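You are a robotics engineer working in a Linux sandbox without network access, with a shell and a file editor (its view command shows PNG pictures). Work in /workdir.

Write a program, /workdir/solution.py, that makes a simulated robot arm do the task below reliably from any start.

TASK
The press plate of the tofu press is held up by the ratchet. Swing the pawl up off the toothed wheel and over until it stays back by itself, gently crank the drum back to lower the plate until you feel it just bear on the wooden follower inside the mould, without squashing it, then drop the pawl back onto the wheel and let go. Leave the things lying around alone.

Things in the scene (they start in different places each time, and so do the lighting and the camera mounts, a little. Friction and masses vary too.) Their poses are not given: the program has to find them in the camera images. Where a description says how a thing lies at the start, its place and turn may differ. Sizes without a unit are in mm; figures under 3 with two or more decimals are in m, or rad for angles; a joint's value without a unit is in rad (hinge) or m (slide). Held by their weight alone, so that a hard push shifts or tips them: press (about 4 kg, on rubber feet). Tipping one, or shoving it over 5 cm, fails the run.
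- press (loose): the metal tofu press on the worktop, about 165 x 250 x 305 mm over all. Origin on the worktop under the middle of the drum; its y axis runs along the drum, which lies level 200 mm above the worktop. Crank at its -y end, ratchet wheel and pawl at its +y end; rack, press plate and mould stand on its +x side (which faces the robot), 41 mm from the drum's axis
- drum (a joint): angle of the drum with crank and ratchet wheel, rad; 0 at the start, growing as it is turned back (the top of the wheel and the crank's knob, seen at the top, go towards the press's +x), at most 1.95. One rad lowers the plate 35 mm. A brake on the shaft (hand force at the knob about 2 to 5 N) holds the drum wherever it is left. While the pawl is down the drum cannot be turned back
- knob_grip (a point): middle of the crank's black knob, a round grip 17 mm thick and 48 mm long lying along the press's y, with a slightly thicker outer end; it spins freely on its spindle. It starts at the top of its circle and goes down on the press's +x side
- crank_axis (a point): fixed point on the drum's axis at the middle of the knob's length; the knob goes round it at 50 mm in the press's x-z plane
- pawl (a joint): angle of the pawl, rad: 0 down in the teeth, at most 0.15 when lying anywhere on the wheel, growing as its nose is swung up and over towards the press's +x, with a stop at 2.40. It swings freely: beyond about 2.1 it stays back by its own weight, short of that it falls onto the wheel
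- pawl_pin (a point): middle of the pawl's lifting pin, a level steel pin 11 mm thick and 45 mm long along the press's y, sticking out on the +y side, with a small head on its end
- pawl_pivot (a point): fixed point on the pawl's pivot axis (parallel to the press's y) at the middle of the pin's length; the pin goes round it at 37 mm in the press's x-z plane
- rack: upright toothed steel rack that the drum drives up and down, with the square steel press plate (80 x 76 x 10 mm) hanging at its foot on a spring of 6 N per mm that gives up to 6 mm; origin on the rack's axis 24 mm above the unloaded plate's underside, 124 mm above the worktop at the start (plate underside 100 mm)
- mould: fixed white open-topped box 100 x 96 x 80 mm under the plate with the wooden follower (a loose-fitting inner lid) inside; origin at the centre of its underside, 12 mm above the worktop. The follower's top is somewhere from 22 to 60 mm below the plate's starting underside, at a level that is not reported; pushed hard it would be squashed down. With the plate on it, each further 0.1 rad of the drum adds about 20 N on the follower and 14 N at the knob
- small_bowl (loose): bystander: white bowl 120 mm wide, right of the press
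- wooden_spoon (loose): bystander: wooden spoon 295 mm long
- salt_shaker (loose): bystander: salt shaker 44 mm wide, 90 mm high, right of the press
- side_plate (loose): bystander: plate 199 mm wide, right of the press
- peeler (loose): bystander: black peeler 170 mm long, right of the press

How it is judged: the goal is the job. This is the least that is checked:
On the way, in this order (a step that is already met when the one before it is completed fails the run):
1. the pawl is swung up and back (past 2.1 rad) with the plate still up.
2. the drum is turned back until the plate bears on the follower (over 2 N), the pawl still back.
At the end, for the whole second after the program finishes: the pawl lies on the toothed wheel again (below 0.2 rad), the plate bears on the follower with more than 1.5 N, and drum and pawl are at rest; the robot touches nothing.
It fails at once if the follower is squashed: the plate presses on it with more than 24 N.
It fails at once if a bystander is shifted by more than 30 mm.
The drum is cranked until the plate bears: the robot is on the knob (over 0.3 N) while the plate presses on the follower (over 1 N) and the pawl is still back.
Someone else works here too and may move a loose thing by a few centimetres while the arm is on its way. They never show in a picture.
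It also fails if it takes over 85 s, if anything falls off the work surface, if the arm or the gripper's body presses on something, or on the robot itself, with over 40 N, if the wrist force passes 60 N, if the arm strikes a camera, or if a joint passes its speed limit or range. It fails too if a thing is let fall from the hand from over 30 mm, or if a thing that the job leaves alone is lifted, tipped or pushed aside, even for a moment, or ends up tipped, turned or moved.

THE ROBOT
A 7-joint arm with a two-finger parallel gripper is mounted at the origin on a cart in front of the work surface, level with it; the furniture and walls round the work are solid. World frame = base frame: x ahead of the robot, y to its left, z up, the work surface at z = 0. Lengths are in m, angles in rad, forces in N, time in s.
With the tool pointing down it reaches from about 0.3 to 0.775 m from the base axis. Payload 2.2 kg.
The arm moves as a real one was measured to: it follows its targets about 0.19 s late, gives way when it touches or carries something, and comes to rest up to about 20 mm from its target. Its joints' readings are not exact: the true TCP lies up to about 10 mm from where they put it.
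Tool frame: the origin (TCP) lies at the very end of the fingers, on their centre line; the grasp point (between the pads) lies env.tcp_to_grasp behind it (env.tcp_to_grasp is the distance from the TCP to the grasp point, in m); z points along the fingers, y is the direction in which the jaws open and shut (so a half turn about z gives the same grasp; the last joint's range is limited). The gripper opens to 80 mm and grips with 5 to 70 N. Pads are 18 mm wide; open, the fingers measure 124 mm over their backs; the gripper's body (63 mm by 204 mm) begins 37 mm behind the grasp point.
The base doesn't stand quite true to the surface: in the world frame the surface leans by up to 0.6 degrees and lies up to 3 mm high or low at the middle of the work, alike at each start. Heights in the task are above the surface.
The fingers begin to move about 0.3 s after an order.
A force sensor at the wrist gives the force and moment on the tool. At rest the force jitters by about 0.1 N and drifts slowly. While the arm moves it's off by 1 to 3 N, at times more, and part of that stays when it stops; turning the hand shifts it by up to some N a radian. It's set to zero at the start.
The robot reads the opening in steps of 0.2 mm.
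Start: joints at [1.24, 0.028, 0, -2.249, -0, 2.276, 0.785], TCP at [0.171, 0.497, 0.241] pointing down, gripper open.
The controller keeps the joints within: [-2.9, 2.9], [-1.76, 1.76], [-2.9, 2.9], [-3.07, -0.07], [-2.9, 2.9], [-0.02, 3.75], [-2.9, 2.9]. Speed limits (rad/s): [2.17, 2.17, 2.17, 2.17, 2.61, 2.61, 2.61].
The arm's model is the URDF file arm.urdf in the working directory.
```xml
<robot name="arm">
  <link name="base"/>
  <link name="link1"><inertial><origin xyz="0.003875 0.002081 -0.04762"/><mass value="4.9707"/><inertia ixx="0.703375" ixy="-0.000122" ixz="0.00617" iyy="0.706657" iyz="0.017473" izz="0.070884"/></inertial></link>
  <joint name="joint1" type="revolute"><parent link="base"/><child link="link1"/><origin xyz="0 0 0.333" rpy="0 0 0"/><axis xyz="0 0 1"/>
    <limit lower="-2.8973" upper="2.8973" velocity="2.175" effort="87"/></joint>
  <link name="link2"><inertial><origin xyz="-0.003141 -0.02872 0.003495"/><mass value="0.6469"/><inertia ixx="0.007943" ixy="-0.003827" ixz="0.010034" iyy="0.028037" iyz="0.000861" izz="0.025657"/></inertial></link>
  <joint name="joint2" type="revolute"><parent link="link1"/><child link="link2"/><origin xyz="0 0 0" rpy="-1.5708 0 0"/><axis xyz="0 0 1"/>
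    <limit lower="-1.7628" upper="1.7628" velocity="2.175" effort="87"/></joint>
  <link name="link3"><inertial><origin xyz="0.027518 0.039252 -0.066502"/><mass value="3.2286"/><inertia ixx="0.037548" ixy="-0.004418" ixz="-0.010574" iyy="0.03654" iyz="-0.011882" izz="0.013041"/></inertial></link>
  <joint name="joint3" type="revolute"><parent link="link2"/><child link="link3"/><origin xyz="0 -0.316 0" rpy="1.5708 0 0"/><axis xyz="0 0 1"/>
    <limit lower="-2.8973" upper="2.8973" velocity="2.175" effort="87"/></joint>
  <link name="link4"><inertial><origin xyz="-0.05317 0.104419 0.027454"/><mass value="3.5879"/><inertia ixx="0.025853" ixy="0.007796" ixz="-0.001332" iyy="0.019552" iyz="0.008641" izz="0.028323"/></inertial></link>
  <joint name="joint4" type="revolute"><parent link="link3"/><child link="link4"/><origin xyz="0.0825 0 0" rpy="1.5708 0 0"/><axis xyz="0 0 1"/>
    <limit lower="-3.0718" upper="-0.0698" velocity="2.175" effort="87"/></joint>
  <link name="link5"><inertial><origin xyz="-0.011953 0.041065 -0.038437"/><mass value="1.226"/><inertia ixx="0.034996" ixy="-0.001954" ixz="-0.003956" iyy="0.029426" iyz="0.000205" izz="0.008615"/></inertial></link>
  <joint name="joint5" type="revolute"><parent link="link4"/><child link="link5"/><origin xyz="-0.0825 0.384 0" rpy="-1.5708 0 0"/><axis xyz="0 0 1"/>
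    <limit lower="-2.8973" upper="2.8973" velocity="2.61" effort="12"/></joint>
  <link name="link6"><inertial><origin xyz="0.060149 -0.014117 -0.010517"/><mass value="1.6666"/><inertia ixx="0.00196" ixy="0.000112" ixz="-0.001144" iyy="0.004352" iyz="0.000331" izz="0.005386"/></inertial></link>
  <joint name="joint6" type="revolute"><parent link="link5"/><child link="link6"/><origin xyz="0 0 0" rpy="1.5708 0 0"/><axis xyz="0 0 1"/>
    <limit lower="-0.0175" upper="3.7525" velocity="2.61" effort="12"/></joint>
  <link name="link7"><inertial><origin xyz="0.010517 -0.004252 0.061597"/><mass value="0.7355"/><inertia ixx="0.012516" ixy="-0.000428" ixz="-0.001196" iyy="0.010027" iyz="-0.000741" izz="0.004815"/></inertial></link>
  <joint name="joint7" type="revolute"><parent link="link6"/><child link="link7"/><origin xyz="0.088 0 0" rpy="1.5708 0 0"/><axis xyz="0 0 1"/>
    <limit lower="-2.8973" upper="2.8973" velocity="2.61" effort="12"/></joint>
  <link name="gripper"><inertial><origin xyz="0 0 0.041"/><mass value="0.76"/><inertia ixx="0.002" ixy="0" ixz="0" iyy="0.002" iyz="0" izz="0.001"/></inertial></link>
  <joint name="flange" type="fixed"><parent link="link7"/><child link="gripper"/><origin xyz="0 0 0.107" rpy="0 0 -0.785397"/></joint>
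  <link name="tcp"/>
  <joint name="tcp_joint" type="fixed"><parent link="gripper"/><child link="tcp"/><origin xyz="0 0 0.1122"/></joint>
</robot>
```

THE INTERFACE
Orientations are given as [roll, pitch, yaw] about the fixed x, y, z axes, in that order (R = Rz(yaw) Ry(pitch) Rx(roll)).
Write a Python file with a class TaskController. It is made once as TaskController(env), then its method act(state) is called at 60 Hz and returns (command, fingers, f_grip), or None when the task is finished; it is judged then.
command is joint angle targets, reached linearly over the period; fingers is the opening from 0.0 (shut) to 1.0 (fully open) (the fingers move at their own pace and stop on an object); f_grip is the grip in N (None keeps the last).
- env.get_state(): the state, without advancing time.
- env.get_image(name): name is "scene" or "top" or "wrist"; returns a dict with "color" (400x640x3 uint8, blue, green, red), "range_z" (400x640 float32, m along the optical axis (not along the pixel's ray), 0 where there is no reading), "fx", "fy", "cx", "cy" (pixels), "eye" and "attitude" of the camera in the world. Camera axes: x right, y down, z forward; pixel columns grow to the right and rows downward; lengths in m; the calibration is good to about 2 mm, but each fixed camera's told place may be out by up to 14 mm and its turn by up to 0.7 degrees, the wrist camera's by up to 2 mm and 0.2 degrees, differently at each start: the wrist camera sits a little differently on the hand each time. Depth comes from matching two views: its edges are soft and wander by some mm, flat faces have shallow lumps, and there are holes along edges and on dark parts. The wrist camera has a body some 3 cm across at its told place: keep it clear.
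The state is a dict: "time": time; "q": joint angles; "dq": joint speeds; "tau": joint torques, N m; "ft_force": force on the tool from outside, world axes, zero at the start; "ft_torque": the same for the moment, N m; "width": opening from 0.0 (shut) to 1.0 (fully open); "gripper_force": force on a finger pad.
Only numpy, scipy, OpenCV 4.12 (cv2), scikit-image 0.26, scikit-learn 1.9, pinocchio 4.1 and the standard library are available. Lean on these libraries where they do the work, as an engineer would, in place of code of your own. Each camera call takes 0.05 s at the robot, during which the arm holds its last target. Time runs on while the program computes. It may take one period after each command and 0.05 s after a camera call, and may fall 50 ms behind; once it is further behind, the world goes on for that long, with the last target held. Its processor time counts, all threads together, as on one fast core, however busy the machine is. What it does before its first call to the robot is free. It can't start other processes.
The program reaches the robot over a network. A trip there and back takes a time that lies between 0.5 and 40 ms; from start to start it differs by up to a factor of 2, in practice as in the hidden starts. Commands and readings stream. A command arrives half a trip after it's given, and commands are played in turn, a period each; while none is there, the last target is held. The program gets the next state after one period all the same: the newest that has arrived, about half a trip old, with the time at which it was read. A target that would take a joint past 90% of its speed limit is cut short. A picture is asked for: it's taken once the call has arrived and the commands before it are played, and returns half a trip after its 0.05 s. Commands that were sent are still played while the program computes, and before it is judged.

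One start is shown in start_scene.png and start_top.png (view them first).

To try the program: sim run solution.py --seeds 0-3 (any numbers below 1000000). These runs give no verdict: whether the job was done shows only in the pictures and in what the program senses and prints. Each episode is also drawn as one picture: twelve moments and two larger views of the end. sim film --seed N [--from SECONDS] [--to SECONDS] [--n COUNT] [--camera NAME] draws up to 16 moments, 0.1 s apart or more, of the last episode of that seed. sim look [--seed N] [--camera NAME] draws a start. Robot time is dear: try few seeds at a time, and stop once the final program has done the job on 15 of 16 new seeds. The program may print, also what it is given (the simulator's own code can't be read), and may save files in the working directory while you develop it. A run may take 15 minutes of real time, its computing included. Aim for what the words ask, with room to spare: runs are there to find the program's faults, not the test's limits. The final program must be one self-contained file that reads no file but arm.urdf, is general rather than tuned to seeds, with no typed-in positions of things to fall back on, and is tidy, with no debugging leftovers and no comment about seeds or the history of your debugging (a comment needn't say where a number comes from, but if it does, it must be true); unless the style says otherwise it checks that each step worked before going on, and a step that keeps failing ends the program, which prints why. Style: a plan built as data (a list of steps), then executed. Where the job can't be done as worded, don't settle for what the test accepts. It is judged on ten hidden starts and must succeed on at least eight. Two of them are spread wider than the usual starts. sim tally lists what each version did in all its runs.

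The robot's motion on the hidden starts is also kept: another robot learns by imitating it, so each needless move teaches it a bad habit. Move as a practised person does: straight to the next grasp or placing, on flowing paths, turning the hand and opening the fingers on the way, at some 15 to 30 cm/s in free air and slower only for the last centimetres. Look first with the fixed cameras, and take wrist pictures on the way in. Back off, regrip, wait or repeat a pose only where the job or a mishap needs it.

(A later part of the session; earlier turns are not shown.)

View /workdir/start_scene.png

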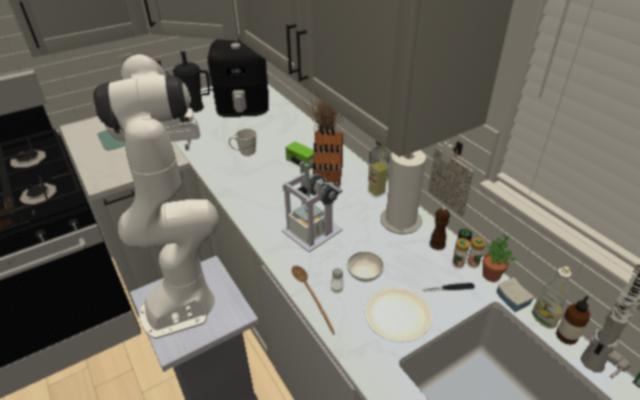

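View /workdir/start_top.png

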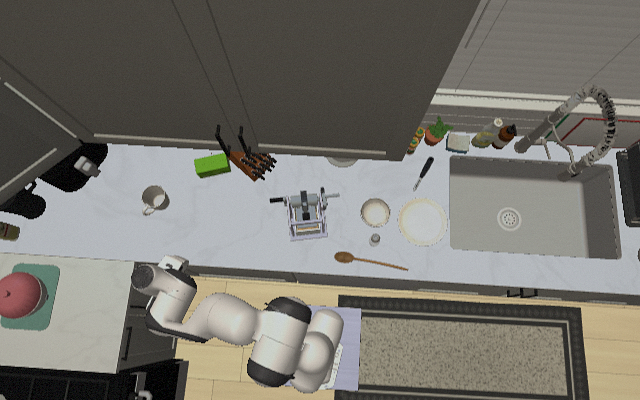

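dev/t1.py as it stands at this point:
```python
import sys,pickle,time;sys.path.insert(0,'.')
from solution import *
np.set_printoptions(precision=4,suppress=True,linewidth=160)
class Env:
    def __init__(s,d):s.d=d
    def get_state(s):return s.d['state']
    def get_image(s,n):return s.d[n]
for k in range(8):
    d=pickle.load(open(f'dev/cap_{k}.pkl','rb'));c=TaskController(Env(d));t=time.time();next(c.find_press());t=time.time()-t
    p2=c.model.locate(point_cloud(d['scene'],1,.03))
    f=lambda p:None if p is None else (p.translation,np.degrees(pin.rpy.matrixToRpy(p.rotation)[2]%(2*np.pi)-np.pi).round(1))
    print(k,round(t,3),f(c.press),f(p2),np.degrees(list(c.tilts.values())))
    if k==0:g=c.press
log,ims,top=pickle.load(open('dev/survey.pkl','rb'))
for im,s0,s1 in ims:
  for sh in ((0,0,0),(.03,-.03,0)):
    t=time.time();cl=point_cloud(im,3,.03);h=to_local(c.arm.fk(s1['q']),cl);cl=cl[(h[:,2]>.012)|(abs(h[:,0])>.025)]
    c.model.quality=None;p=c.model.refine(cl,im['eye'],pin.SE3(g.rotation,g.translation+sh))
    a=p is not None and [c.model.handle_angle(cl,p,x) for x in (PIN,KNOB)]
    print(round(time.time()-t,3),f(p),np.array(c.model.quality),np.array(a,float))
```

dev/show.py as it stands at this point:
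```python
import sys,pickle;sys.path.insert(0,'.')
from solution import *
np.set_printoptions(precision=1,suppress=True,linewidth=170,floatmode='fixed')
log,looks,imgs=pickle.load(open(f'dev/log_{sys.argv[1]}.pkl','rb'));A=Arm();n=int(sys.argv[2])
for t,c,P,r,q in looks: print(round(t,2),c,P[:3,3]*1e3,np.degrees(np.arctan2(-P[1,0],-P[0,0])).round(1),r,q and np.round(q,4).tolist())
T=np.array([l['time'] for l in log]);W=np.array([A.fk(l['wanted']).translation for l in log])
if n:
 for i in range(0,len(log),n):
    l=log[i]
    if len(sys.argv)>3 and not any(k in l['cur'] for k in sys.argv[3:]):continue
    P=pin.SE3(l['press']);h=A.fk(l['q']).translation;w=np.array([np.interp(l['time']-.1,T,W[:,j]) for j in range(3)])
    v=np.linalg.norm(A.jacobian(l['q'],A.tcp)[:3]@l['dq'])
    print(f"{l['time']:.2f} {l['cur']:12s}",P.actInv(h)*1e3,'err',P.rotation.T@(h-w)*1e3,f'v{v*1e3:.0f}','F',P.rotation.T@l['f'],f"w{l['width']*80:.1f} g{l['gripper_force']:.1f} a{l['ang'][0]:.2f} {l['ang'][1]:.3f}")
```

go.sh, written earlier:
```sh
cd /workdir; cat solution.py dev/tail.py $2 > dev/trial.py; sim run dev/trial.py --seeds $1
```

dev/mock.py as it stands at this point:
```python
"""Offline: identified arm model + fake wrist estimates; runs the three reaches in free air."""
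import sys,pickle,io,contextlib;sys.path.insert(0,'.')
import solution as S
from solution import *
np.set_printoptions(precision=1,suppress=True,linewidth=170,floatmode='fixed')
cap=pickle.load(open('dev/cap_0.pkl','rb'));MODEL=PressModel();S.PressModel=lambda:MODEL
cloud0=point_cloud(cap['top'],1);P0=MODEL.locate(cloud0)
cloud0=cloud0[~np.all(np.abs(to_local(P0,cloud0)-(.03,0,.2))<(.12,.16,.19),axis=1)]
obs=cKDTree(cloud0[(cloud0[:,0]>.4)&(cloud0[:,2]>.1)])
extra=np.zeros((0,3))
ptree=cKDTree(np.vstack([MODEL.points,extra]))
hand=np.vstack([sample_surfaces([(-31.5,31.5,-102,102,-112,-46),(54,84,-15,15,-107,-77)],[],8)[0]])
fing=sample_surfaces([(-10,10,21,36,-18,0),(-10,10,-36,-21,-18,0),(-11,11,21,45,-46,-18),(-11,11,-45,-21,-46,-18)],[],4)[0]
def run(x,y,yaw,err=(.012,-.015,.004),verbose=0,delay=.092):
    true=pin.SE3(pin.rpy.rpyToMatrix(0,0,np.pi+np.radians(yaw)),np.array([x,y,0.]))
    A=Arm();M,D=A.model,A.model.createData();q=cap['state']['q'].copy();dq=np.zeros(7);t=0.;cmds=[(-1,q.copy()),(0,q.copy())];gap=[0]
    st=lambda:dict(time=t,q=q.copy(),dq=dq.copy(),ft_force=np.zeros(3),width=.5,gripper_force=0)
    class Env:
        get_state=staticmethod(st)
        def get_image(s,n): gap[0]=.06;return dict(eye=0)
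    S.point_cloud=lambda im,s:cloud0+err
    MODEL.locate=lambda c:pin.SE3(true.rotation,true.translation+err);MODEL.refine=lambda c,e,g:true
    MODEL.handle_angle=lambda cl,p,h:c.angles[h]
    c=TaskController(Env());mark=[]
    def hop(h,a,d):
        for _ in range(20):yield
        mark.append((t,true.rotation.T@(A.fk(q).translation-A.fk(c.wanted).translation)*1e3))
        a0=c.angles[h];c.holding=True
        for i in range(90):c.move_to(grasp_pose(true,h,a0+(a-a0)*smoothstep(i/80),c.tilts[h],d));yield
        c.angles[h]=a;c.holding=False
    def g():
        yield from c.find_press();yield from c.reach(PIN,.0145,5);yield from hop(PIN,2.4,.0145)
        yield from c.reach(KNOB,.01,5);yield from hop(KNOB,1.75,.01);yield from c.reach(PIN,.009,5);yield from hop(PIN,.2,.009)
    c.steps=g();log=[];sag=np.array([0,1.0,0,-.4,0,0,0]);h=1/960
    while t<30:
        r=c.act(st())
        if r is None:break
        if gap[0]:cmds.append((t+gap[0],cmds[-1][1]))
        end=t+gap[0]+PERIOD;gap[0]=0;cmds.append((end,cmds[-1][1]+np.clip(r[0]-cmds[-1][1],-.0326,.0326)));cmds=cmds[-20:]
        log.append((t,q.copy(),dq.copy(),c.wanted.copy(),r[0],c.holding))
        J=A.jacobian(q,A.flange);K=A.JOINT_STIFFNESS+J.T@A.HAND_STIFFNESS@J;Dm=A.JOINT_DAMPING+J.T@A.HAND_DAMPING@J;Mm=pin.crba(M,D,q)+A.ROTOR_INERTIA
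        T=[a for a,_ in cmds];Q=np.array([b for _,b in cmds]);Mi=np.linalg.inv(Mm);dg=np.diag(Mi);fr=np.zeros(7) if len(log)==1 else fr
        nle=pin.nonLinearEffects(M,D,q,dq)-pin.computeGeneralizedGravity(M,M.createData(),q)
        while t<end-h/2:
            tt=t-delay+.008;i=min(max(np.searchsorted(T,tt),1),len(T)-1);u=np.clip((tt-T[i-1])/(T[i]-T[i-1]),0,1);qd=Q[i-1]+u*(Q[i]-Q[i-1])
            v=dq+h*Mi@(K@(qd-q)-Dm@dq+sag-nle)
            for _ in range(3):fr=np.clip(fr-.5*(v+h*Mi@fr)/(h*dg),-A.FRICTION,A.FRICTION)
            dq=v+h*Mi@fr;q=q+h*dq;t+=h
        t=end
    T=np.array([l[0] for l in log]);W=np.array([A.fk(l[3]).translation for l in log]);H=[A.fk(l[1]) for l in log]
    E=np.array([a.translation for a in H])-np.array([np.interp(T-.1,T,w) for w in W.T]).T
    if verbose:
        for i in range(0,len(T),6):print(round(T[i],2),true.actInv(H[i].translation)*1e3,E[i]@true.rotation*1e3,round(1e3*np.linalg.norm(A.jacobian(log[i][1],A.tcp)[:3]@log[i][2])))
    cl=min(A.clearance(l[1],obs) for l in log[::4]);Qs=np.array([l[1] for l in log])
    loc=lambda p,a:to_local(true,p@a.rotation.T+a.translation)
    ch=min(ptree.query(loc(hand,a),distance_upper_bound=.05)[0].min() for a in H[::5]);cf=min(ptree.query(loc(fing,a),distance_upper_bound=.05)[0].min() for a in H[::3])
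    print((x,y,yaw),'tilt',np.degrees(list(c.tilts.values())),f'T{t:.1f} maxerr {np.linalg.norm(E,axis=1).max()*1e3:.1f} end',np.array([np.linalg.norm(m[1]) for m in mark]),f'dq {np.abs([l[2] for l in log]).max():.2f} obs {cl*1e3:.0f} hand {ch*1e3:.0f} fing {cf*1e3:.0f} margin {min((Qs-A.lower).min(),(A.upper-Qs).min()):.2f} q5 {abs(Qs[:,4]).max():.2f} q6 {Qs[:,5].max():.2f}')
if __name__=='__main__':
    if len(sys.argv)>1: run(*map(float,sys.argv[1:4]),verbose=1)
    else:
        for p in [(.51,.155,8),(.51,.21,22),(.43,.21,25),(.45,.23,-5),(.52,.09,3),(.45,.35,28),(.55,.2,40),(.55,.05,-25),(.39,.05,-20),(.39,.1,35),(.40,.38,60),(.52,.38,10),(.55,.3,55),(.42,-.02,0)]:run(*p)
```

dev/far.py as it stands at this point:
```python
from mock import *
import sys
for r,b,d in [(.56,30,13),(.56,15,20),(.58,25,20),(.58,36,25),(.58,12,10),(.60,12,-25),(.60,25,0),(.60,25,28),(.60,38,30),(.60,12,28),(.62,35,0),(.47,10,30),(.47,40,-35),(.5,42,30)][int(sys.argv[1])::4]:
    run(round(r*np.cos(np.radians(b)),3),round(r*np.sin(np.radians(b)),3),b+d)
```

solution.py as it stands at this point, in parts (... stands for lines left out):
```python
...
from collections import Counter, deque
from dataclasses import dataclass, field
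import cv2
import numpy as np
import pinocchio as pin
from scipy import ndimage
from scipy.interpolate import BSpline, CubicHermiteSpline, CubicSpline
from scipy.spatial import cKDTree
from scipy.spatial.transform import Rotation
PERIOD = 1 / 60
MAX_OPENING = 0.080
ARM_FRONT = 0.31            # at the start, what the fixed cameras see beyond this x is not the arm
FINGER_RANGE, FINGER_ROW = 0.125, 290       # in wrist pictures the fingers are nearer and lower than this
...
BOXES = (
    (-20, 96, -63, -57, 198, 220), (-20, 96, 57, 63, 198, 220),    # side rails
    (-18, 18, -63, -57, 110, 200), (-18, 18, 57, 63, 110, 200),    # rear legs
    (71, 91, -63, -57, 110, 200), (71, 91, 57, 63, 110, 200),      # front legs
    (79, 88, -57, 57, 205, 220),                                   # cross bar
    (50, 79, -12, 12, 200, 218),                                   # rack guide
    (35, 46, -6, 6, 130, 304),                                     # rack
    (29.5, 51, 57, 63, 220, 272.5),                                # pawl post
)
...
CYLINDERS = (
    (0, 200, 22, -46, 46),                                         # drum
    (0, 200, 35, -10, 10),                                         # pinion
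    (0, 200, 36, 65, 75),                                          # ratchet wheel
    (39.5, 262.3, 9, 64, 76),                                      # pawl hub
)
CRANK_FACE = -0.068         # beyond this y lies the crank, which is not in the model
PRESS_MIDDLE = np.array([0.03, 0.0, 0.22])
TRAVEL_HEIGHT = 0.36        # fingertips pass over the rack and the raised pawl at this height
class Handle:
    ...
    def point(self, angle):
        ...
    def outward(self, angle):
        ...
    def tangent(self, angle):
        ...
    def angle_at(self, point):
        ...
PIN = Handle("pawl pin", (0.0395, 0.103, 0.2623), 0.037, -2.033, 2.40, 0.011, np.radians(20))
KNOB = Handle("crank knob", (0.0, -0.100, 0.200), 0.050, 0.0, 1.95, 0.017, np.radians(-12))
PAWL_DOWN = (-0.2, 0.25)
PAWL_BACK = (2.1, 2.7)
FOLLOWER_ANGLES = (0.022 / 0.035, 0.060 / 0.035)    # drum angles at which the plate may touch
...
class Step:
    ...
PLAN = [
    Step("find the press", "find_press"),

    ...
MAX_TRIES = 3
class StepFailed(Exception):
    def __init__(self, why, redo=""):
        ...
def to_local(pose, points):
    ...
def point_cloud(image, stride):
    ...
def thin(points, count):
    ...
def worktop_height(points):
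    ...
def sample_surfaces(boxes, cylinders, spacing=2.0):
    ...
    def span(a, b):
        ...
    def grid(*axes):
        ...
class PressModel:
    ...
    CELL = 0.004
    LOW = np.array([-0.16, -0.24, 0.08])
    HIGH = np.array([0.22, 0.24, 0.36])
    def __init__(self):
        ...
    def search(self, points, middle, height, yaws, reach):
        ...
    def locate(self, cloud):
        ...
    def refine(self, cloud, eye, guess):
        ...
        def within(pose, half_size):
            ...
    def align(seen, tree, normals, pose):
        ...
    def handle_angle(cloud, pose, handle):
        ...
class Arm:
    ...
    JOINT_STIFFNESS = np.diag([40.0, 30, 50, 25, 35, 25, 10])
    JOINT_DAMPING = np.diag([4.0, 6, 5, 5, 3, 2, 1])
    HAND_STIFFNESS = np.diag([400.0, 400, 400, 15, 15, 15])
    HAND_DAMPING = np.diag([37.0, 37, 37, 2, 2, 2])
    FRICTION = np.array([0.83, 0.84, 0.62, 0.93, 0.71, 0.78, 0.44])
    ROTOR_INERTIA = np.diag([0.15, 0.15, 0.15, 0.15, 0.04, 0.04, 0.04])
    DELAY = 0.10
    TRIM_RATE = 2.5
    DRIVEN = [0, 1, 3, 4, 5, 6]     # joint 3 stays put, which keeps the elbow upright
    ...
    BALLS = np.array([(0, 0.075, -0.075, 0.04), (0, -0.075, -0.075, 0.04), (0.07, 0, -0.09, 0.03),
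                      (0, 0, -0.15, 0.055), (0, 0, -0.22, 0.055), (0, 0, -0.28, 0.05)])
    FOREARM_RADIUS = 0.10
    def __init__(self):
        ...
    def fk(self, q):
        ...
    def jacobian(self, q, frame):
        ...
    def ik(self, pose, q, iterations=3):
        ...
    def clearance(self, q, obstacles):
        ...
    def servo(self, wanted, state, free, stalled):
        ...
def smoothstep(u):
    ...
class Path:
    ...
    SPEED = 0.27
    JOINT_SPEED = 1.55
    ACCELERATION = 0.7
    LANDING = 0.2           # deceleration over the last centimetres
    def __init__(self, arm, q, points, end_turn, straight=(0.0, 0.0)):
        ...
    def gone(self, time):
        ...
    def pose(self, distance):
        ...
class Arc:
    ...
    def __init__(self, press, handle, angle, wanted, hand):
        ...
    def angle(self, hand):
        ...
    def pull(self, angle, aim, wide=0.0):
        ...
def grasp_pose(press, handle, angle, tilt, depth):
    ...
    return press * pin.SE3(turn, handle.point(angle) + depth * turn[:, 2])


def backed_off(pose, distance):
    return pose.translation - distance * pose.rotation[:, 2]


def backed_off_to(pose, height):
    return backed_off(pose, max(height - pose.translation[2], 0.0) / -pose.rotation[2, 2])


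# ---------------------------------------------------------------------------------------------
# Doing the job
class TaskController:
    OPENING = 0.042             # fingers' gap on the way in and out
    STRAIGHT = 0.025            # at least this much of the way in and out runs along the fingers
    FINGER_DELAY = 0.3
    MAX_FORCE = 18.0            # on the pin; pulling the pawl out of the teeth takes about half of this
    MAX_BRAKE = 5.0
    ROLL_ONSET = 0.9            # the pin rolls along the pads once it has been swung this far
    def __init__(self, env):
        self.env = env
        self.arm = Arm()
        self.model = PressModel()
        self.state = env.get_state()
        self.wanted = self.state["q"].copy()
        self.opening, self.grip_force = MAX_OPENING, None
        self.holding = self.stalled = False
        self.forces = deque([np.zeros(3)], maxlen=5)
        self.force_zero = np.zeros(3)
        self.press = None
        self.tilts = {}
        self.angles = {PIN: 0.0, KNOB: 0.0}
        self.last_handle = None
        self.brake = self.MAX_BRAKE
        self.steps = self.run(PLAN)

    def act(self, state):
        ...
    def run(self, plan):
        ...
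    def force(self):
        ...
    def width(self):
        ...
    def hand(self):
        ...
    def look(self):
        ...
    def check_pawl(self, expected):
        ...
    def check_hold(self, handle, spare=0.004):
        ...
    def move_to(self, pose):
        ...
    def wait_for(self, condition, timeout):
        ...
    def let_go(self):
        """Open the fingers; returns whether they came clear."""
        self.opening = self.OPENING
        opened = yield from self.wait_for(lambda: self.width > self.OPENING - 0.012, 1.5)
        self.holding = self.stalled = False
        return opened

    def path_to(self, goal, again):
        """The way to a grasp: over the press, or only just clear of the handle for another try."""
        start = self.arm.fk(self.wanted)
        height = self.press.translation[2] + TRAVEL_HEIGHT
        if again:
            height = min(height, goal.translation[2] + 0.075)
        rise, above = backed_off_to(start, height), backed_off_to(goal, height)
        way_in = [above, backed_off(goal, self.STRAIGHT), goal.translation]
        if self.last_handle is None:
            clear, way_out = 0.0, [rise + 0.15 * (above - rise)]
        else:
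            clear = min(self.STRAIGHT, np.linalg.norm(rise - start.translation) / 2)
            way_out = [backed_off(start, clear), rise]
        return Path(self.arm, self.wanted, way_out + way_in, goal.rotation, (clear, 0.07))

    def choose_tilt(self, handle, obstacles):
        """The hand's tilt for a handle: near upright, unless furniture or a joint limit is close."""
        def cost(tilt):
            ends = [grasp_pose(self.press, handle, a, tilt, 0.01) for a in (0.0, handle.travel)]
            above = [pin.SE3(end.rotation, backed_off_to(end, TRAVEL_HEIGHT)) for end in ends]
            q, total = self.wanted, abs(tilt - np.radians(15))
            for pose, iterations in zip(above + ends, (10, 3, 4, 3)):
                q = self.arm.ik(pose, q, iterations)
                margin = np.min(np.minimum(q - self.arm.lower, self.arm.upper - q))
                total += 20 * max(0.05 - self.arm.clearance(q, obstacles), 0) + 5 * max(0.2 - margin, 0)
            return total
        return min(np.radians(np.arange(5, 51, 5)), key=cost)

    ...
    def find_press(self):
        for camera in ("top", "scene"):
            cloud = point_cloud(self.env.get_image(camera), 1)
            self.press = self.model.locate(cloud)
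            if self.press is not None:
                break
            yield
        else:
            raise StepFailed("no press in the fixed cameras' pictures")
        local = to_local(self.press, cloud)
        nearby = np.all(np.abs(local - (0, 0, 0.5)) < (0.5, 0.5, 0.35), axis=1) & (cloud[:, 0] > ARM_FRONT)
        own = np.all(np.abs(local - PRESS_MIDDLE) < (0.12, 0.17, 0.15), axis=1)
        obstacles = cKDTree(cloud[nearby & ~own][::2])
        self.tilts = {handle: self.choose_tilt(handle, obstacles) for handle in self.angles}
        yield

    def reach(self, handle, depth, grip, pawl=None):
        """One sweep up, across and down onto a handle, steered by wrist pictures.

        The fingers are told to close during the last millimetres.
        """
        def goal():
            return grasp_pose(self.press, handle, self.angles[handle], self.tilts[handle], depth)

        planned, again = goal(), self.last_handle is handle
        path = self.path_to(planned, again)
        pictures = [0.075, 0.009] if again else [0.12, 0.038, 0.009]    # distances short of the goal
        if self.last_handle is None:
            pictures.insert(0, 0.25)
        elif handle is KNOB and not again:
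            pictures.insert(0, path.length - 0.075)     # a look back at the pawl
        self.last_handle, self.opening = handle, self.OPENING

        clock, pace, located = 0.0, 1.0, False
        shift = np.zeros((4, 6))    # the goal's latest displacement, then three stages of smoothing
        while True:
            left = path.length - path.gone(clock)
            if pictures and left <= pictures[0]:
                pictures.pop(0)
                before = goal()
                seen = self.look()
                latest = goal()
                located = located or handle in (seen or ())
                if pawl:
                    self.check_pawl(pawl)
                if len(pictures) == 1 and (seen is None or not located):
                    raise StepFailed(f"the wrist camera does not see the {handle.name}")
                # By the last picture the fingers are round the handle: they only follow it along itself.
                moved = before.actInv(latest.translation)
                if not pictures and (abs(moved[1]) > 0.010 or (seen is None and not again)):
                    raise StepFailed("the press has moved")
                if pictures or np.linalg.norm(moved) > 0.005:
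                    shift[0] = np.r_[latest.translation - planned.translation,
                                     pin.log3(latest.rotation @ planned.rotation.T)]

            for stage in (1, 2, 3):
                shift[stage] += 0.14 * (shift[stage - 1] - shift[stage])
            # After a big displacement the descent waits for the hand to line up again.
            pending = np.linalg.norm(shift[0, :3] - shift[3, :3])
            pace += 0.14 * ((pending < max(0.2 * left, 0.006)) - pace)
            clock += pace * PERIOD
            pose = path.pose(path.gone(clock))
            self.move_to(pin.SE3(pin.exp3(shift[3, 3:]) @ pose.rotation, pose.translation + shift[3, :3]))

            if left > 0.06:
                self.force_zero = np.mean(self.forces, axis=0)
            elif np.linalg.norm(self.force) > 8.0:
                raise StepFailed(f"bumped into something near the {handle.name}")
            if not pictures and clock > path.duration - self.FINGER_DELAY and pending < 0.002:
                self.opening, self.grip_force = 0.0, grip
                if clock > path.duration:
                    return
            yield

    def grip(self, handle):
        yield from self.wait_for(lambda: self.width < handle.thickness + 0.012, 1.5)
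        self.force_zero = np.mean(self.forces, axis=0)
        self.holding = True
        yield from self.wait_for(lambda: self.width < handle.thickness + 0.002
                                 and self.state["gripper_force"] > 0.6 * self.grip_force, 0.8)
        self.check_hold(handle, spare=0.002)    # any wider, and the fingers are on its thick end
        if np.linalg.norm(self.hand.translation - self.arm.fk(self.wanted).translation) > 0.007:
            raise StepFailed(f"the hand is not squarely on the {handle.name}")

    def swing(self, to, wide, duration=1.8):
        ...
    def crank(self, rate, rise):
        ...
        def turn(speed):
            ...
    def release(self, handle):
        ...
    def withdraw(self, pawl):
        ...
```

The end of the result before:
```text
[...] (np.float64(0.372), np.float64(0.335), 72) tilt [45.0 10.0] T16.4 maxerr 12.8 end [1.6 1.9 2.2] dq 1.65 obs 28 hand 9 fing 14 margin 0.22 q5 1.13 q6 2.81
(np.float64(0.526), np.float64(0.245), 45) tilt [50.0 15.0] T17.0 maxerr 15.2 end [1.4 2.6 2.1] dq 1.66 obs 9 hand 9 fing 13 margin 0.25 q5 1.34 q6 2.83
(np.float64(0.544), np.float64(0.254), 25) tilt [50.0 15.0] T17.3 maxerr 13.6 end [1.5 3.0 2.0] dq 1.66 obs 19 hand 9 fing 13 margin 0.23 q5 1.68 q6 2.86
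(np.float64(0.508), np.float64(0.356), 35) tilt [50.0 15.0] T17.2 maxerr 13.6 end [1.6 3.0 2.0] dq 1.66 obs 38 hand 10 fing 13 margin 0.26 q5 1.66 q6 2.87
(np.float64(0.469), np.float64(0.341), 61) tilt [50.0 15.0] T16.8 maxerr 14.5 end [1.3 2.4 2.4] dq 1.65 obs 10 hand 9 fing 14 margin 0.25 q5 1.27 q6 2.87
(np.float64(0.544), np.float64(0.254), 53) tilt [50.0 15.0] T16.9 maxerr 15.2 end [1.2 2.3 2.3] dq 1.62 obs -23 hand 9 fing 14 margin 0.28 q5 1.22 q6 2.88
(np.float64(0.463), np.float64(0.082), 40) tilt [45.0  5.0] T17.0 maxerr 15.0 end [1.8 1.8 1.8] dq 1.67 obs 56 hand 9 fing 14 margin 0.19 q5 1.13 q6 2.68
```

```bash
cd /workdir; python - <<'E'
exec(open('dev/ed.py').read())
between("def backed_off_to(","# ------",'''def backed_off_to(pose, height, tuck=0.0):
    """The point at a height behind the fingers, drawn in by tuck towards the robot's base."""
    point = backed_off(pose, max(height - pose.translation[2], 0.0) / -pose.rotation[2, 2])
    point[:2] *= 1 - tuck / np.linalg.norm(point[:2])
    return point


''')
rep("        self.tilts = {}\n","        self.tilts, self.tucks = {}, {}\n")
between("    def path_to(","        way_in = ",'''    def path_to(self, handle, goal):
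        """The way to a grasp: over the press, or only just clear of the handle for another try."""
        start = self.arm.fk(self.wanted)
        height = self.press.translation[2] + TRAVEL_HEIGHT
        if handle is self.last_handle:
            height = min(height, goal.translation[2] - 0.09 * goal.rotation[2, 2])
            rise, above = backed_off_to(start, height), backed_off_to(goal, height)
        else:
            rise = backed_off_to(start, height, self.tucks.get(self.last_handle, 0.0))
            above = backed_off_to(goal, height, self.tucks[handle])
''')
between("    def choose_tilt(","    # Steps",'''    def choose_approach(self, handle, obstacles):
        """The hand's tilt and tuck for a handle: small, unless furniture or a joint limit is close."""
        options = []
        for tilt in np.radians(np.arange(5, 51, 5)):
            grasps = [grasp_pose(self.press, handle, a, tilt, 0.01) for a in (0.0, handle.travel)]
            q = self.arm.ik(grasps[0], self.wanted, 10)
            for tuck in (0.0, 0.04, 0.08):
                cost = abs(tilt - np.radians(15)) + 2 * tuck
                for grasp in grasps:
                    way_out = backed_off_to(grasp, TRAVEL_HEIGHT, tuck) - grasp.translation
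                    for share in (0.0, 0.5, 1.0):
                        q = self.arm.ik(pin.SE3(grasp.rotation, grasp.translation + share * way_out), q, 2)
                        margin = np.min(np.minimum(q - self.arm.lower, self.arm.upper - q))
                        cost += 20 * max(0.05 - self.arm.clearance(q, obstacles), 0) + 5 * max(0.2 - margin, 0)
                options.append((cost, tilt, tuck))
        return min(options)[1:]

''')
rep("        self.tilts = {handle: self.choose_tilt(handle, obstacles) for handle in self.angles}\n","        for handle in self.angles:\n            self.tilts[handle], self.tucks[handle] = self.choose_approach(handle, obstacles)\n")
rep("self.path_to(planned, again)","self.path_to(handle, planned)")
rep("[0.075, 0.009] if again else [0.12, 0.038, 0.009]","[0.07, 0.002] if again else [0.12, 0.038, 0.002]")
between("        yield from self.wait_for(lambda: self.width < handle.thickness + 0.002","        self.check_hold(handle, spare",'''        yield from self.wait_for(lambda: self.state["gripper_force"] > 0.9 * self.grip_force
                                 or self.width < handle.thickness / 2, 0.8)
''')
save()
E
sed -i "s/'tilt',np.degrees(list(c.tilts.values())),/'tilt',np.degrees(list(c.tilts.values())),list(c.tucks.values()),/" dev/mock.py; sed -i 's/run(round(r\*np.cos(np.radians(b)),3),round(r\*np.sin(np.radians(b)),3)/run(round(float(r*np.cos(np.radians(b))),3),round(float(r*np.sin(np.radians(b))),3)/' dev/far.py
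export OMP_NUM_THREADS=1; for i in 0 1 2 3; do python dev/far.py $i > dev/o$i 2>&1 & done; wait; cat dev/o?; python dev/t1.py 2>&1 | head -8 | cut -c1-12,150-
```

```text
(0.485, 0.28, 43) tilt [40.0 15.0] [0.08, 0.0] T16.5 maxerr 15.1 end [1.4 2.5 1.5] dq 1.63 obs 39 hand 9 fing 13 margin 0.31 q5 1.19 q6 2.77
(0.567, 0.121, 22) tilt [50.0 15.0] [0.04, 0.04] T17.4 maxerr 15.2 end [1.4 1.6 1.1] dq 1.65 obs 29 hand 8 fing 13 margin 0.15 q5 1.50 q6 2.73
(0.473, 0.369, 68) tilt [50.0 15.0] [0.08, 0.0] T16.6 maxerr 16.7 end [1.2 1.8 1.4] dq 1.65 obs -25 hand 8 fing 13 margin 0.28 q5 1.20 q6 2.90
(0.36, 0.302, 5) tilt [10.0 15.0] [0.0, 0.0] T15.1 maxerr 15.0 end [1.6 0.8 1.5] dq 1.48 obs 156 hand 15 fing 13 margin 0.17 q5 0.57 q6 2.64
(0.541, 0.145, 35) tilt [50.0 15.0] [0.08, 0.0] T17.2 maxerr 15.9 end [1.3 2.4 1.3] dq 1.64 obs 33 hand 8 fing 13 margin 0.17 q5 1.35 q6 2.83
(0.587, 0.125, -13) tilt [15.0 50.0] [0.08, 0.04] T17.0 maxerr 14.6 end [1.6 1.0 2.2] dq 1.63 obs 45 hand 13 fing 13 margin 0.26 q5 1.46 q6 2.66
(0.587, 0.125, 40) tilt [50.0 15.0] [0.08, 0.0] T17.0 maxerr 16.5 end [1.4 1.9 1.4] dq 1.66 obs -15 hand 8 fing 13 margin 0.27 q5 1.23 q6 2.88
(0.372, 0.335, 72) tilt [45.0 10.0] [0.04, 0.0] T16.4 maxerr 12.5 end [1.2 1.2 2.2] dq 1.67 obs 44 hand 8 fing 13 margin 0.22 q5 1.13 q6 2.80
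(0.526, 0.245, 45) tilt [50.0 15.0] [0.08, 0.0] T17.0 maxerr 16.1 end [1.3 2.4 1.3] dq 1.64 obs 9 hand 8 fing 13 margin 0.25 q5 1.34 q6 2.83
(0.544, 0.254, 25) tilt [50.0 15.0] [0.0, 0.0] T17.3 maxerr 13.6 end [1.3 2.3 1.5] dq 1.66 obs 19 hand 9 fing 13 margin 0.23 q5 1.68 q6 2.86
(0.508, 0.356, 35) tilt [35.0 15.0] [0.08, 0.0] T16.3 maxerr 15.0 end [1.4 2.3 1.7] dq 1.63 obs 33 hand 10 fing 14 margin 0.40 q5 1.12 q6 2.63
(0.469, 0.341, 61) tilt [50.0 15.0] [0.08, 0.0] T16.7 maxerr 16.3 end [1.2 2.5 1.4] dq 1.65 obs 10 hand 8 fing 13 margin 0.25 q5 1.27 q6 2.87
(0.544, 0.254, 53) tilt [50.0 15.0] [0.08, 0.0] T16.8 maxerr 16.6 end [1.1 1.9 1.4] dq 1.66 obs -22 hand 8 fing 13 margin 0.28 q5 1.23 q6 2.88
(0.463, 0.082, 40) tilt [30.0  5.0] [0.04, 0.0] T16.2 maxerr 14.6 end [0.8 1.2 3.5] dq 1.63 obs 43 hand 10 fing 12 margin 0.19 q5 0.81 q6 2.68
Traceback (m
  File "/wor
    p2=c.mod
            
TypeError: p
```

```bash
cd /workdir; cat > dev/bind.py <<'E'
from mock import *
import dataclasses
np.set_printoptions(precision=3)
A=Arm()
for x,y,yaw in[(.485,.28,43),(.526,.245,45),(.544,.254,25),(.544,.254,53),(.473,.369,68),(.587,.125,40)]:
  T=pin.SE3(pin.rpy.rpyToMatrix(0,0,np.pi+np.radians(yaw)),np.array([x,y,0.]));print(x,y,yaw)
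  for tilt,lean in((25,20),(35,20),(50,20),(35,12)):
    g=grasp_pose(T,dataclasses.replace(PIN,lean=np.radians(lean)),0,np.radians(tilt),.015);row=[]
    for sh in (0,.5,1):
        p=pin.SE3(g.rotation,g.translation+sh*(backed_off_to(g,.36,.08)-g.translation));q=A.ik(p,cap['state']['q'],30);A.fk(q)
        C=np.vstack([A.BALLS[:,:3]@p.rotation.T+p.translation,A.data.oMi[6].translation]);d,i=obs.query(C);d-=np.r_[A.BALLS[:,3],.1];k=d.argmin();row.append(f'{d[k]*1e3:4.0f} ball{k} {obs.data[i[k]].round(2).tolist()}')
    print('   ',tilt,lean,' | '.join(row))
E
OMP_NUM_THREADS=1 python dev/bind.py
```

```text
0.485 0.28 43
    25 20   11 ball5 [0.59, 0.07, 0.5] |   40 ball4 [0.59, 0.06, 0.51] |   50 ball0 [0.6, 0.13, 0.48]
    35 20   43 ball5 [0.6, 0.04, 0.47] |   52 ball0 [0.61, 0.12, 0.44] |   75 ball0 [0.59, 0.09, 0.5]
    50 20   77 ball6 [0.6, 0.1, 0.46] |   77 ball0 [0.61, 0.12, 0.44] |  126 ball0 [0.59, 0.04, 0.5]
    35 12   63 ball4 [0.6, 0.1, 0.46] |   67 ball0 [0.61, 0.12, 0.44] |   96 ball0 [0.59, 0.1, 0.49]
0.526 0.245 45
    25 20  -34 ball5 [0.6, 0.03, 0.48] |   -3 ball4 [0.6, 0.01, 0.49] |    6 ball0 [0.6, 0.1, 0.46]
    35 20   -4 ball5 [0.6, 0.0, 0.47] |   12 ball0 [0.61, 0.12, 0.44] |   31 ball0 [0.6, 0.07, 0.47]
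    50 20   37 ball6 [0.6, 0.07, 0.47] |   43 ball0 [0.61, 0.12, 0.44] |   79 ball0 [0.59, -0.01, 0.5]
    35 12   23 ball5 [0.6, 0.04, 0.47] |   22 ball0 [0.61, 0.12, 0.44] |   52 ball0 [0.6, 0.08, 0.48]
0.544 0.254 25
    25 20   22 ball5 [0.59, 0.04, 0.49] |   19 ball0 [0.61, 0.12, 0.44] |   39 ball0 [0.6, 0.08, 0.48]
    35 20   55 ball4 [0.6, 0.04, 0.47] |   34 ball0 [0.61, 0.12, 0.44] |   75 ball0 [0.59, 0.05, 0.5]
    50 20   65 ball0 [0.61, 0.12, 0.44] |   78 ball0 [0.6, 0.1, 0.46] |  144 ball0 [0.59, -0.01, 0.5]
    35 12   64 ball4 [0.6, 0.07, 0.47] |   40 ball0 [0.61, 0.12, 0.44] |   88 ball0 [0.59, 0.08, 0.5]
0.544 0.254 53
    25 20  -36 ball6 [0.6, 0.1, 0.46] |  -51 ball4 [0.6, 0.03, 0.48] |  -23 ball0 [0.6, 0.1, 0.46]
    35 20  -25 ball5 [0.6, 0.0, 0.47] |  -25 ball4 [0.6, -0.0, 0.48] |   -9 ball0 [0.6, 0.08, 0.48]
    50 20    4 ball6 [0.6, 0.07, 0.47] |    9 ball0 [0.61, 0.12, 0.44] |   30 ball0 [0.6, -0.0, 0.48]
    35 12  -25 ball5 [0.6, 0.04, 0.47] |    8 ball4 [0.6, 0.01, 0.49] |   17 ball0 [0.59, 0.1, 0.49]
0.473 0.369 68
    25 20  -34 ball5 [0.6, 0.18, 0.46] |  -37 ball5 [0.6, 0.15, 0.53] |  -14 ball5 [0.6, 0.08, 0.6]
    35 20  -26 ball5 [0.6, 0.14, 0.47] |  -28 ball5 [0.59, 0.09, 0.51] |    1 ball4 [0.59, 0.06, 0.52]
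    50 20   -4 ball5 [0.61, 0.12, 0.44] |    4 ball5 [0.6, 0.01, 0.48] |   29 ball5 [0.59, -0.08, 0.52]
    35 12   -9 ball5 [0.6, 0.17, 0.48] |   18 ball5 [0.59, 0.1, 0.52] |   42 ball0 [0.57, 0.24, 0.51]
0.587 0.125 40
    25 20  -41 ball6 [0.6, -0.02, 0.46] |  -42 ball4 [0.59, -0.09, 0.49] |  -32 ball0 [0.6, -0.02, 0.46]
    35 20  -31 ball5 [0.6, -0.11, 0.47] |  -11 ball4 [0.59, -0.11, 0.47] |  -13 ball0 [0.6, -0.05, 0.46]
    50 20   -2 ball6 [0.6, -0.05, 0.46] |   23 ball0 [0.6, -0.02, 0.46] |   35 ball0 [0.59, -0.11, 0.47]
    35 12  -20 ball5 [0.6, -0.09, 0.47] |   14 ball4 [0.58, -0.11, 0.51] |   10 ball0 [0.6, -0.02, 0.47]
```

```bash
cd /workdir; bash dev/go.sh 102-103 | grep -v picture; python dev/sum.py 13 14; awk 'length>110' solution.py
```

```text
seed 102: ran (28.17 s, 0.11 s of it while the program computed)
  peaks (forces smoothed over 0.04 s; joint_speed as a share of its limit): {'wrist_N': 15.18, 'joint_speed': 0.64}; upsets: ['press was moved 26 mm at 4.3 s']
  printed:
    grip the lowered pawl: the pawl pin is not in the fingers (4.3 mm)
    The plate bears at 1.00 rad: 8.4 N on the knob, the brake taking 3.9 N.
    Done: the plate bears on the follower and the pawl is back on the wheel.
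    log 14 tilts [50. 15.]
seed 103: ran (23.3 s, 0.07 s of it while the program computed)
  peaks (forces smoothed over 0.04 s; joint_speed as a share of its limit): {'wrist_N': 16.71, 'joint_speed': 0.63}; upsets: ['press was moved 18 mm at 3.7 s']
  printed:
    The plate bears at 0.82 rad: 8.5 N on the knob, the brake taking 3.9 N.
    Done: the plate bears on the follower and the pawl is back on the wheel.
    log 13 tilts [20. 15.]
2 run
--- 13 top [443.1 189.4] 33 looks [(461, 155, 35), (457, 148, 35), (456, 150, 35), (456, 133, 35), (455, 130, 35), (461, 144, 35), (460, 147, 36), (459, 148, 36), (457, 132, 35), (456, 129, 35), (456, 131, 35), (457, 130, 35)]
  pawl [None, 0.01, 0.01, {}, 2.38, None, None, {}, None, 2.38, {}, 0.04] minscore 0.82
  swing maxF 10.7 end angle 2.27 depth~10 minw 10.0 grip F 5.5
  crank run 3.8 [3.6,4.6] peak 9.1 |F| 16.5 amax 0.829 aend 0.820 stall travel 0.026
  release push [ 2.4  1.6  1.3  1.2  1.2 -0.1]
  swing maxF 3.8 end angle 0.26 depth~14 minw 10.6 grip F 1.6
--- 14 top [475.4 314.9] 52 looks [(474, 292, 46), (470, 290, 45), (471, 291, 45), (470, 291, 45), (447, 298, 46), (446, 299, 45), (447, 299, 46), (451, 315, 47), (451, 316, 47), (450, 317, 47), (447, 298, 46), (447, 299, 45), (447, 300, 46), (447, 298, 45)]
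  pawl [0.02, 0.01, 0.01, {}, 0.06, {}, 2.37, None, None, {}, 2.38, 2.37, {}, 0.0] minscore 0.8
  swing maxF 11.6 end angle 2.34 depth~2 minw 10.4 grip F 1.2
  crank run 3.8 [3.4,4.1] peak 9.1 |F| 15.2 amax 1.009 aend 1.001 stall travel 0.025
  release push [2.3 1.1 0.3 0.0 0.2 0.1]
  swing maxF 4.0 end angle 0.32 depth~19 minw 8.8 grip F 0.7
                        cost += 20 * max(0.05 - self.arm.clearance(q, obstacles), 0) + 5 * max(0.2 - margin, 0)
```

```bash
cd /workdir; python dev/show.py 13 10 crank: release:cran | tail -n +13; python dev/show.py 14 10 crank: | tail -n +15;python dev/show.py 13 6 reach:pawl grip:pawl | sed -n '40,62p'
```

```text
10.76 crank:       [ -2.5 -96.6 242.0] err [1.2 0.3 0.4] v6 F [ 4.3 -0.6  1.8] w15.5 g30.0 a2.38 -0.000
10.93 crank:       [ -2.3 -96.6 242.0] err [0.9 0.3 0.5] v5 F [2.8 1.1 1.9] w15.5 g30.0 a2.38 0.004
11.09 crank:       [ -1.7 -96.6 242.1] err [-1.5  0.4  0.7] v3 F [-3.6  1.3 -1.5] w15.5 g30.0 a2.38 0.015
11.26 crank:       [ -1.0 -96.6 242.1] err [-4.1  0.3  1.0] v8 F [-3.7  1.2 -0.9] w15.5 g30.0 a2.38 0.030
11.43 crank:       [  1.0 -96.7 242.0] err [-5.4  0.2  1.5] v15 F [-4.2  0.7 -0.6] w15.5 g30.0 a2.38 0.069
11.59 crank:       [  3.8 -96.8 241.9] err [-5.8  0.1  2.1] v18 F [-4.0  0.9 -0.4] w15.5 g30.0 a2.38 0.125
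11.76 crank:       [  6.8 -96.9 241.5] err [-6.0  0.0  2.7] v18 F [-3.8  0.8 -0.2] w15.5 g30.0 a2.38 0.185
11.93 crank:       [  9.7 -97.0 241.0] err [-6.2 -0.1  3.4] v18 F [-3.8  0.9  0.0] w15.5 g30.0 a2.38 0.243
12.09 crank:       [ 12.5 -97.1 240.3] err [-6.4 -0.2  4.1] v16 F [-3.6  1.0  0.4] w15.5 g30.0 a2.38 0.300
12.26 crank:       [ 15.3 -97.3 239.4] err [-6.6 -0.3  4.8] v16 F [-3.6  0.3  1.3] w15.5 g30.0 a2.38 0.357
12.43 crank:       [ 18.0 -97.4 238.4] err [-6.7 -0.5  5.5] v17 F [-3.8  0.1  1.8] w15.5 g30.0 a2.38 0.414
12.59 crank:       [ 20.6 -97.5 237.2] err [-6.8 -0.6  6.3] v17 F [-3.4  0.1  2.1] w15.5 g30.0 a2.38 0.471
12.76 crank:       [ 23.1 -97.6 235.9] err [-6.9 -0.7  7.1] v17 F [-2.8 -0.3  2.7] w15.5 g30.0 a2.38 0.527
12.93 crank:       [ 25.5 -97.8 234.4] err [-6.9 -0.9  7.9] v18 F [-1.8 -0.6  4.1] w15.5 g30.0 a2.38 0.582
13.09 crank:       [ 27.8 -97.9 232.8] err [-6.9 -1.0  8.8] v16 F [-0.9 -0.8  5.4] w15.5 g30.0 a2.38 0.636
13.26 crank:       [ 29.9 -98.1 231.1] err [-6.9 -1.2  9.6] v18 F [ 1.1 -1.3  7.7] w15.5 g30.0 a2.38 0.690
13.43 crank:       [ 32.3 -98.2 228.9] err [-6.5 -1.3 10.2] v23 F [ 3.0 -1.6  9.8] w15.5 g30.0 a2.38 0.753
13.59 crank:       [ 34.1 -98.4 227.1] err [-6.4 -1.5 11.3] v1 F [ 4.7 -1.7 12.2] w15.5 g30.0 a2.38 0.804
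13.76 crank:       [ 34.3 -98.4 227.0] err [-8.0 -1.5 14.0] v3 F [ 3.5 -1.5 12.4] w15.5 g30.0 a2.38 0.808
13.93 crank:       [ 34.6 -98.5 226.6] err [-9.6 -1.6 16.4] v3 F [ 3.7 -1.9 14.0] w15.5 g30.0 a2.38 0.817
14.09 crank:       [ 34.9 -98.6 226.3] err [-11.1  -1.7  18.8] v4 F [ 3.7 -2.4 15.4] w15.5 g30.0 a2.38 0.827
14.26 crank:       [ 34.9 -98.6 226.4] err [-8.9 -1.7 16.0] v1 F [ 3.2 -1.3 11.6] w15.5 g30.0 a2.38 0.825
14.43 crank:       [ 34.9 -98.6 226.5] err [-4.8 -1.7  9.9] v2 F [ 2.7 -1.1  9.3] w15.5 g30.0 a2.38 0.823
14.59 crank:       [ 35.0 -98.4 226.8] err [-1.5 -1.5  5.6] v2 F [ 0.4 -1.0  4.3] w15.5 g30.0 a2.38 0.820
14.76 release:cran [ 35.0 -98.3 226.9] err [ 0.3 -1.4  3.3] v1 F [-1.3 -0.9  0.8] w15.5 g30.0 a2.38 0.820
14.93 release:cran [ 35.0 -98.3 226.9] err [ 0.3 -1.4  3.3] v1 F [-0.9 -0.9  0.8] w15.5 g30.0 a2.38 0.820
15.09 release:cran [ 36.2 -97.8 225.7] err [ 1.5 -0.9  2.1] v10 F [-0.1  0.5 -0.4] w27.1 g0.0 a2.38 0.820
14.75 crank:       [ -3.3 -96.4 242.1] err [1.1 0.2 0.7] v1 F [-1.9  0.2 -0.9] w15.5 g30.0 a2.37 0.000
14.92 crank:       [ -3.3 -96.4 242.1] err [0.1 0.2 0.7] v1 F [-1.7  0.6 -0.6] w15.5 g30.0 a2.37 0.000
15.08 crank:       [ -3.3 -96.5 242.1] err [-3.0  0.1  0.8] v2 F [-2.7  1.1 -0.3] w15.5 g30.0 a2.37 0.002
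15.25 crank:       [ -3.0 -96.5 242.1] err [-6.0  0.1  1.2] v6 F [-3.6  1.1 -0.2] w15.5 g30.0 a2.37 0.008
15.42 crank:       [ -1.1 -96.6 242.1] err [-7.4  0.0  1.7] v16 F [-3.4  0.9  0.4] w15.5 g30.0 a2.37 0.045
15.58 crank:       [  1.8 -96.7 241.9] err [-7.8 -0.1  2.3] v19 F [-3.6  0.8  0.5] w15.5 g30.0 a2.37 0.104
15.75 crank:       [  4.9 -96.9 241.5] err [-7.8 -0.2  3.0] v18 F [-4.0  0.6  0.5] w15.5 g30.0 a2.37 0.166
15.92 crank:       [  8.0 -97.0 241.0] err [-7.9 -0.4  3.6] v18 F [-3.8  0.9  1.1] w15.5 g30.0 a2.37 0.228
16.08 crank:       [ 10.9 -97.1 240.2] err [-8.0 -0.5  4.3] v18 F [-3.6  0.5  1.7] w15.5 g30.0 a2.37 0.288
16.25 crank:       [ 13.8 -97.3 239.3] err [-8.0 -0.6  5.1] v18 F [-3.1  0.0  1.7] w15.5 g30.0 a2.37 0.349
16.42 crank:       [ 16.6 -97.4 238.3] err [-8.1 -0.8  5.8] v18 F [-3.1  0.1  2.5] w15.5 g30.0 a2.37 0.408
16.58 crank:       [ 19.3 -97.6 237.0] err [-8.0 -0.9  6.6] v19 F [-2.8 -0.3  2.9] w15.5 g30.0 a2.37 0.468
16.75 crank:       [ 21.9 -97.7 235.6] err [-7.9 -1.1  7.3] v18 F [-2.4 -0.2  3.6] w15.5 g30.0 a2.37 0.528
16.92 crank:       [ 24.4 -97.9 234.0] err [-7.8 -1.2  8.1] v19 F [-1.6 -0.3  4.3] w15.5 g30.0 a2.37 0.586
17.08 crank:       [ 26.8 -98.0 232.3] err [-7.7 -1.4  8.9] v18 F [-0.3 -0.7  5.4] w15.5 g30.0 a2.37 0.645
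17.25 crank:       [ 29.2 -98.2 230.3] err [-7.4 -1.6  9.5] v19 F [ 1.2 -0.9  7.3] w15.5 g30.0 a2.37 0.707
17.42 crank:       [ 31.9 -98.4 227.9] err [-6.6 -1.7  9.8] v24 F [ 2.9 -0.9  8.8] w15.5 g30.0 a2.37 0.779
17.58 crank:       [ 35.0 -98.6 224.6] err [-5.1 -1.9  9.5] v30 F [ 4.5 -1.7  8.8] w15.5 g30.0 a2.37 0.870
17.75 crank:       [ 38.0 -98.7 221.2] err [-3.4 -2.1  9.2] v22 F [ 2.2 -1.1  6.0] w15.5 g30.0 a2.37 0.960
17.92 crank:       [ 38.6 -98.9 220.0] err [-4.1 -2.2 11.2] v3 F [ 3.4 -1.6  9.5] w15.5 g30.0 a2.37 0.985
18.08 crank:       [ 38.8 -98.9 219.5] err [-5.2 -2.3 13.7] v5 F [ 4.4 -1.6 11.4] w15.5 g30.0 a2.37 0.996
18.25 crank:       [ 39.1 -99.0 219.0] err [-6.2 -2.4 16.2] v3 F [ 5.3 -1.8 13.7] w15.5 g30.0 a2.37 1.008
18.42 crank:       [ 39.1 -99.1 219.1] err [-4.2 -2.4 12.0] v1 F [ 5.2 -0.9 10.5] w15.5 g30.0 a2.37 1.005
18.58 crank:       [ 39.1 -99.0 219.3] err [-1.3 -2.4  5.7] v1 F [ 4.0 -0.3  7.3] w15.5 g30.0 a2.37 1.003
3.04 reach:pawl   [ 36.0 114.0 302.3] err [-2.4  0.6 -2.4] v173 F [0.0 0.0 0.0] w42.0 g0.0 a0.01 0.000
3.14 reach:pawl   [ 25.9 109.7 288.1] err [-3.1 -1.4  0.2] v182 F [-0.2 -1.1 -0.3] w42.0 g0.0 a0.01 0.000
3.30 reach:pawl   [ 14.0 106.7 267.4] err [-3.0 -2.2  0.6] v123 F [ 0.1 -0.6 -0.3] w42.0 g0.0 a0.01 0.000
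3.40 reach:pawl   [ 10.8 105.5 258.0] err [-4.0 -2.4 -4.3] v77 F [-0.4 -0.6 -1.0] w42.0 g0.0 a0.01 0.000
3.50 reach:pawl   [  8.4 104.9 251.9] err [-1.7 -0.6 -1.2] v59 F [-0.3 -0.2  0.1] w42.0 g0.0 a0.01 0.000
3.60 reach:pawl   [  6.2 103.5 246.7] err [-0.3  0.5  1.0] v59 F [-0.5 -0.5  0.5] w42.0 g0.0 a0.01 0.000
3.70 reach:pawl   [  4.9 101.2 241.5] err [0.9 0.3 1.5] v55 F [-0.4 -0.7  0.1] w42.0 g0.0 a0.01 0.000
3.86 reach:pawl   [ -6.0  84.4 235.0] err [ 1.9 -1.0  0.9] v30 F [-0.5 -0.6 -0.4] w42.0 g0.0 a0.01 0.000
3.96 reach:pawl   [ -6.3  83.6 233.5] err [ 1.6 -1.8 -0.1] v5 F [-0.5 -0.7 -0.2] w42.0 g0.0 a0.01 0.000
4.06 reach:pawl   [ -5.2  85.6 233.4] err [ 1.1 -1.8  0.3] v40 F [-0.4 -1.1 -0.5] w42.0 g0.0 a0.01 0.000
4.16 reach:pawl   [ -2.5  89.3 233.1] err [ 1.5 -1.2  0.1] v50 F [-0.5 -0.5  0.4] w42.0 g0.0 a0.01 0.000
4.26 reach:pawl   [  0.6  92.7 233.0] err [ 2.6 -0.6 -0.1] v39 F [-0.1 -0.4  0.2] w42.0 g0.0 a0.01 0.000
4.36 reach:pawl   [  2.2  95.0 233.3] err [ 2.8 -0.2  0.4] v18 F [ 0.1 -0.5  0.0] w42.0 g0.0 a0.01 0.000
4.46 grip:pawl    [  2.7  96.0 233.6] err [ 2.4 -0.4  0.8] v6 F [-0.2 -0.5  0.2] w42.0 g0.0 a0.01 0.000
4.56 grip:pawl    [  2.6  96.2 233.7] err [ 2.2 -0.5  0.9] v2 F [-0.4 -0.5  0.1] w42.0 g0.0 a0.01 0.000
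4.66 grip:pawl    [  2.6  96.2 233.7] err [ 2.2 -0.5  0.9] v1 F [-0.3 -0.7 -0.0] w42.0 g0.0 a0.01 0.000
4.76 grip:pawl    [  2.6  96.2 233.7] err [ 2.2 -0.5  0.9] v1 F [-0.4 -0.7 -0.0] w36.7 g0.0 a0.01 0.000
4.86 grip:pawl    [  2.6  96.2 233.7] err [ 2.2 -0.5  0.9] v1 F [-0.3 -0.6 -0.0] w27.3 g0.0 a0.01 0.000
4.96 grip:pawl    [  2.6  96.1 233.7] err [ 2.2 -0.5  0.9] v2 F [ 0.0 -0.0 -0.1] w17.3 g0.0 a0.01 0.000
15.19 reach:pawl   [ 36.4 -97.8 225.0] err [ 1.8 -0.8  1.5] v4 F [0.0 0.0 0.0] w36.9 g0.0 a2.38 0.820
15.29 reach:pawl   [ 37.1 -97.5 224.4] err [ 2.3 -0.5  0.6] v19 F [0.0 0.0 0.0] w41.4 g0.0 a2.38 0.820
15.39 reach:pawl   [ 38.9 -97.8 224.6] err [ 3.4 -0.2 -2.0] v32 F [0.0 0.0 0.0] w42.0 g0.0 a2.38 0.820
15.49 reach:pawl   [  41.2 -100.2  230.2] err [ 3.6 -0.8 -4.3] v104 F [0.0 0.0 0.0] w42.0 g0.0 a2.38 0.820
```

```bash
cd /workdir; python - <<'E'
exec(open('dev/ed.py').read())
rep('''                        cost += 20 * max(0.05 - self.arm.clearance(q, obstacles), 0) + 5 * max(0.2 - margin, 0)
''','''                        clearance = self.arm.clearance(q, obstacles)
                        cost += 20 * max(0.05 - clearance, 0) + 5 * max(0.2 - margin, 0)
''')
save()
E
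sim run solution.py --seeds 200-207 | grep -v picture
```

```text
seed 200: ran (23.53 s, 0.06 s of it while the program computed)
  peaks (forces smoothed over 0.04 s; joint_speed as a share of its limit): {'wrist_N': 12.04, 'joint_speed': 0.63}
  printed:
    The plate bears at 1.11 rad: 8.0 N on the knob, the brake taking 3.3 N.
    Done: the plate bears on the follower and the pawl is back on the wheel.
seed 201: ran (22.58 s, 0.06 s of it while the program computed)
  peaks (forces smoothed over 0.04 s; joint_speed as a share of its limit): {'wrist_N': 14.84, 'joint_speed': 0.63}
  printed:
    The plate bears at 1.01 rad: 8.7 N on the knob, the brake taking 4.2 N.
    Done: the plate bears on the follower and the pawl is back on the wheel.
seed 202: ran (23.74 s, 0.07 s of it while the program computed)
  peaks (forces smoothed over 0.04 s; joint_speed as a share of its limit): {'wrist_N': 12.22, 'joint_speed': 0.63}
  printed:
    The plate bears at 1.40 rad: 7.3 N on the knob, the brake taking 2.7 N.
    Done: the plate bears on the follower and the pawl is back on the wheel.
seed 203: ran (24.48 s, 0.08 s of it while the program computed)
  peaks (forces smoothed over 0.04 s; joint_speed as a share of its limit): {'wrist_N': 17.62, 'joint_speed': 0.63}
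  printed:
    The plate bears at 1.41 rad: 9.6 N on the knob, the brake taking 3.9 N.
    Done: the plate bears on the follower and the pawl is back on the wheel.
seed 204: ran (24.02 s, 0.06 s of it while the program computed)
  peaks (forces smoothed over 0.04 s; joint_speed as a share of its limit): {'wrist_N': 10.3, 'joint_speed': 0.62}
  printed:
    The plate bears at 1.71 rad: 7.2 N on the knob, the brake taking 2.6 N.
    Done: the plate bears on the follower and the pawl is back on the wheel.
seed 205: ran (23.19 s, 0.05 s of it while the program computed)
  peaks (forces smoothed over 0.04 s; joint_speed as a share of its limit): {'wrist_N': 11.29, 'joint_speed': 0.62}
  printed:
    The plate bears at 1.29 rad: 8.1 N on the knob, the brake taking 3.5 N.
    Done: the plate bears on the follower and the pawl is back on the wheel.
seed 206: ran (22.4 s, 0.06 s of it while the program computed)
  peaks (forces smoothed over 0.04 s; joint_speed as a share of its limit): {'wrist_N': 11.71, 'joint_speed': 0.63}
  printed:
    The plate bears at 0.78 rad: 7.7 N on the knob, the brake taking 3.2 N.
    Done: the plate bears on the follower and the pawl is back on the wheel.
seed 207: ran (24.2 s, 0.07 s of it while the program computed)
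  peaks (forces smoothed over 0.04 s; joint_speed as a share of its limit): {'wrist_N': 13.11, 'joint_speed': 0.62}; upsets: ['press was moved 16 mm at 3.0 s']
  printed:
    reach the lowered pawl: the press has moved
    The plate bears at 0.87 rad: 8.5 N on the knob, the brake taking 3.9 N.
    Done: the plate bears on the follower and the pawl is back on the wheel.
8 run
```

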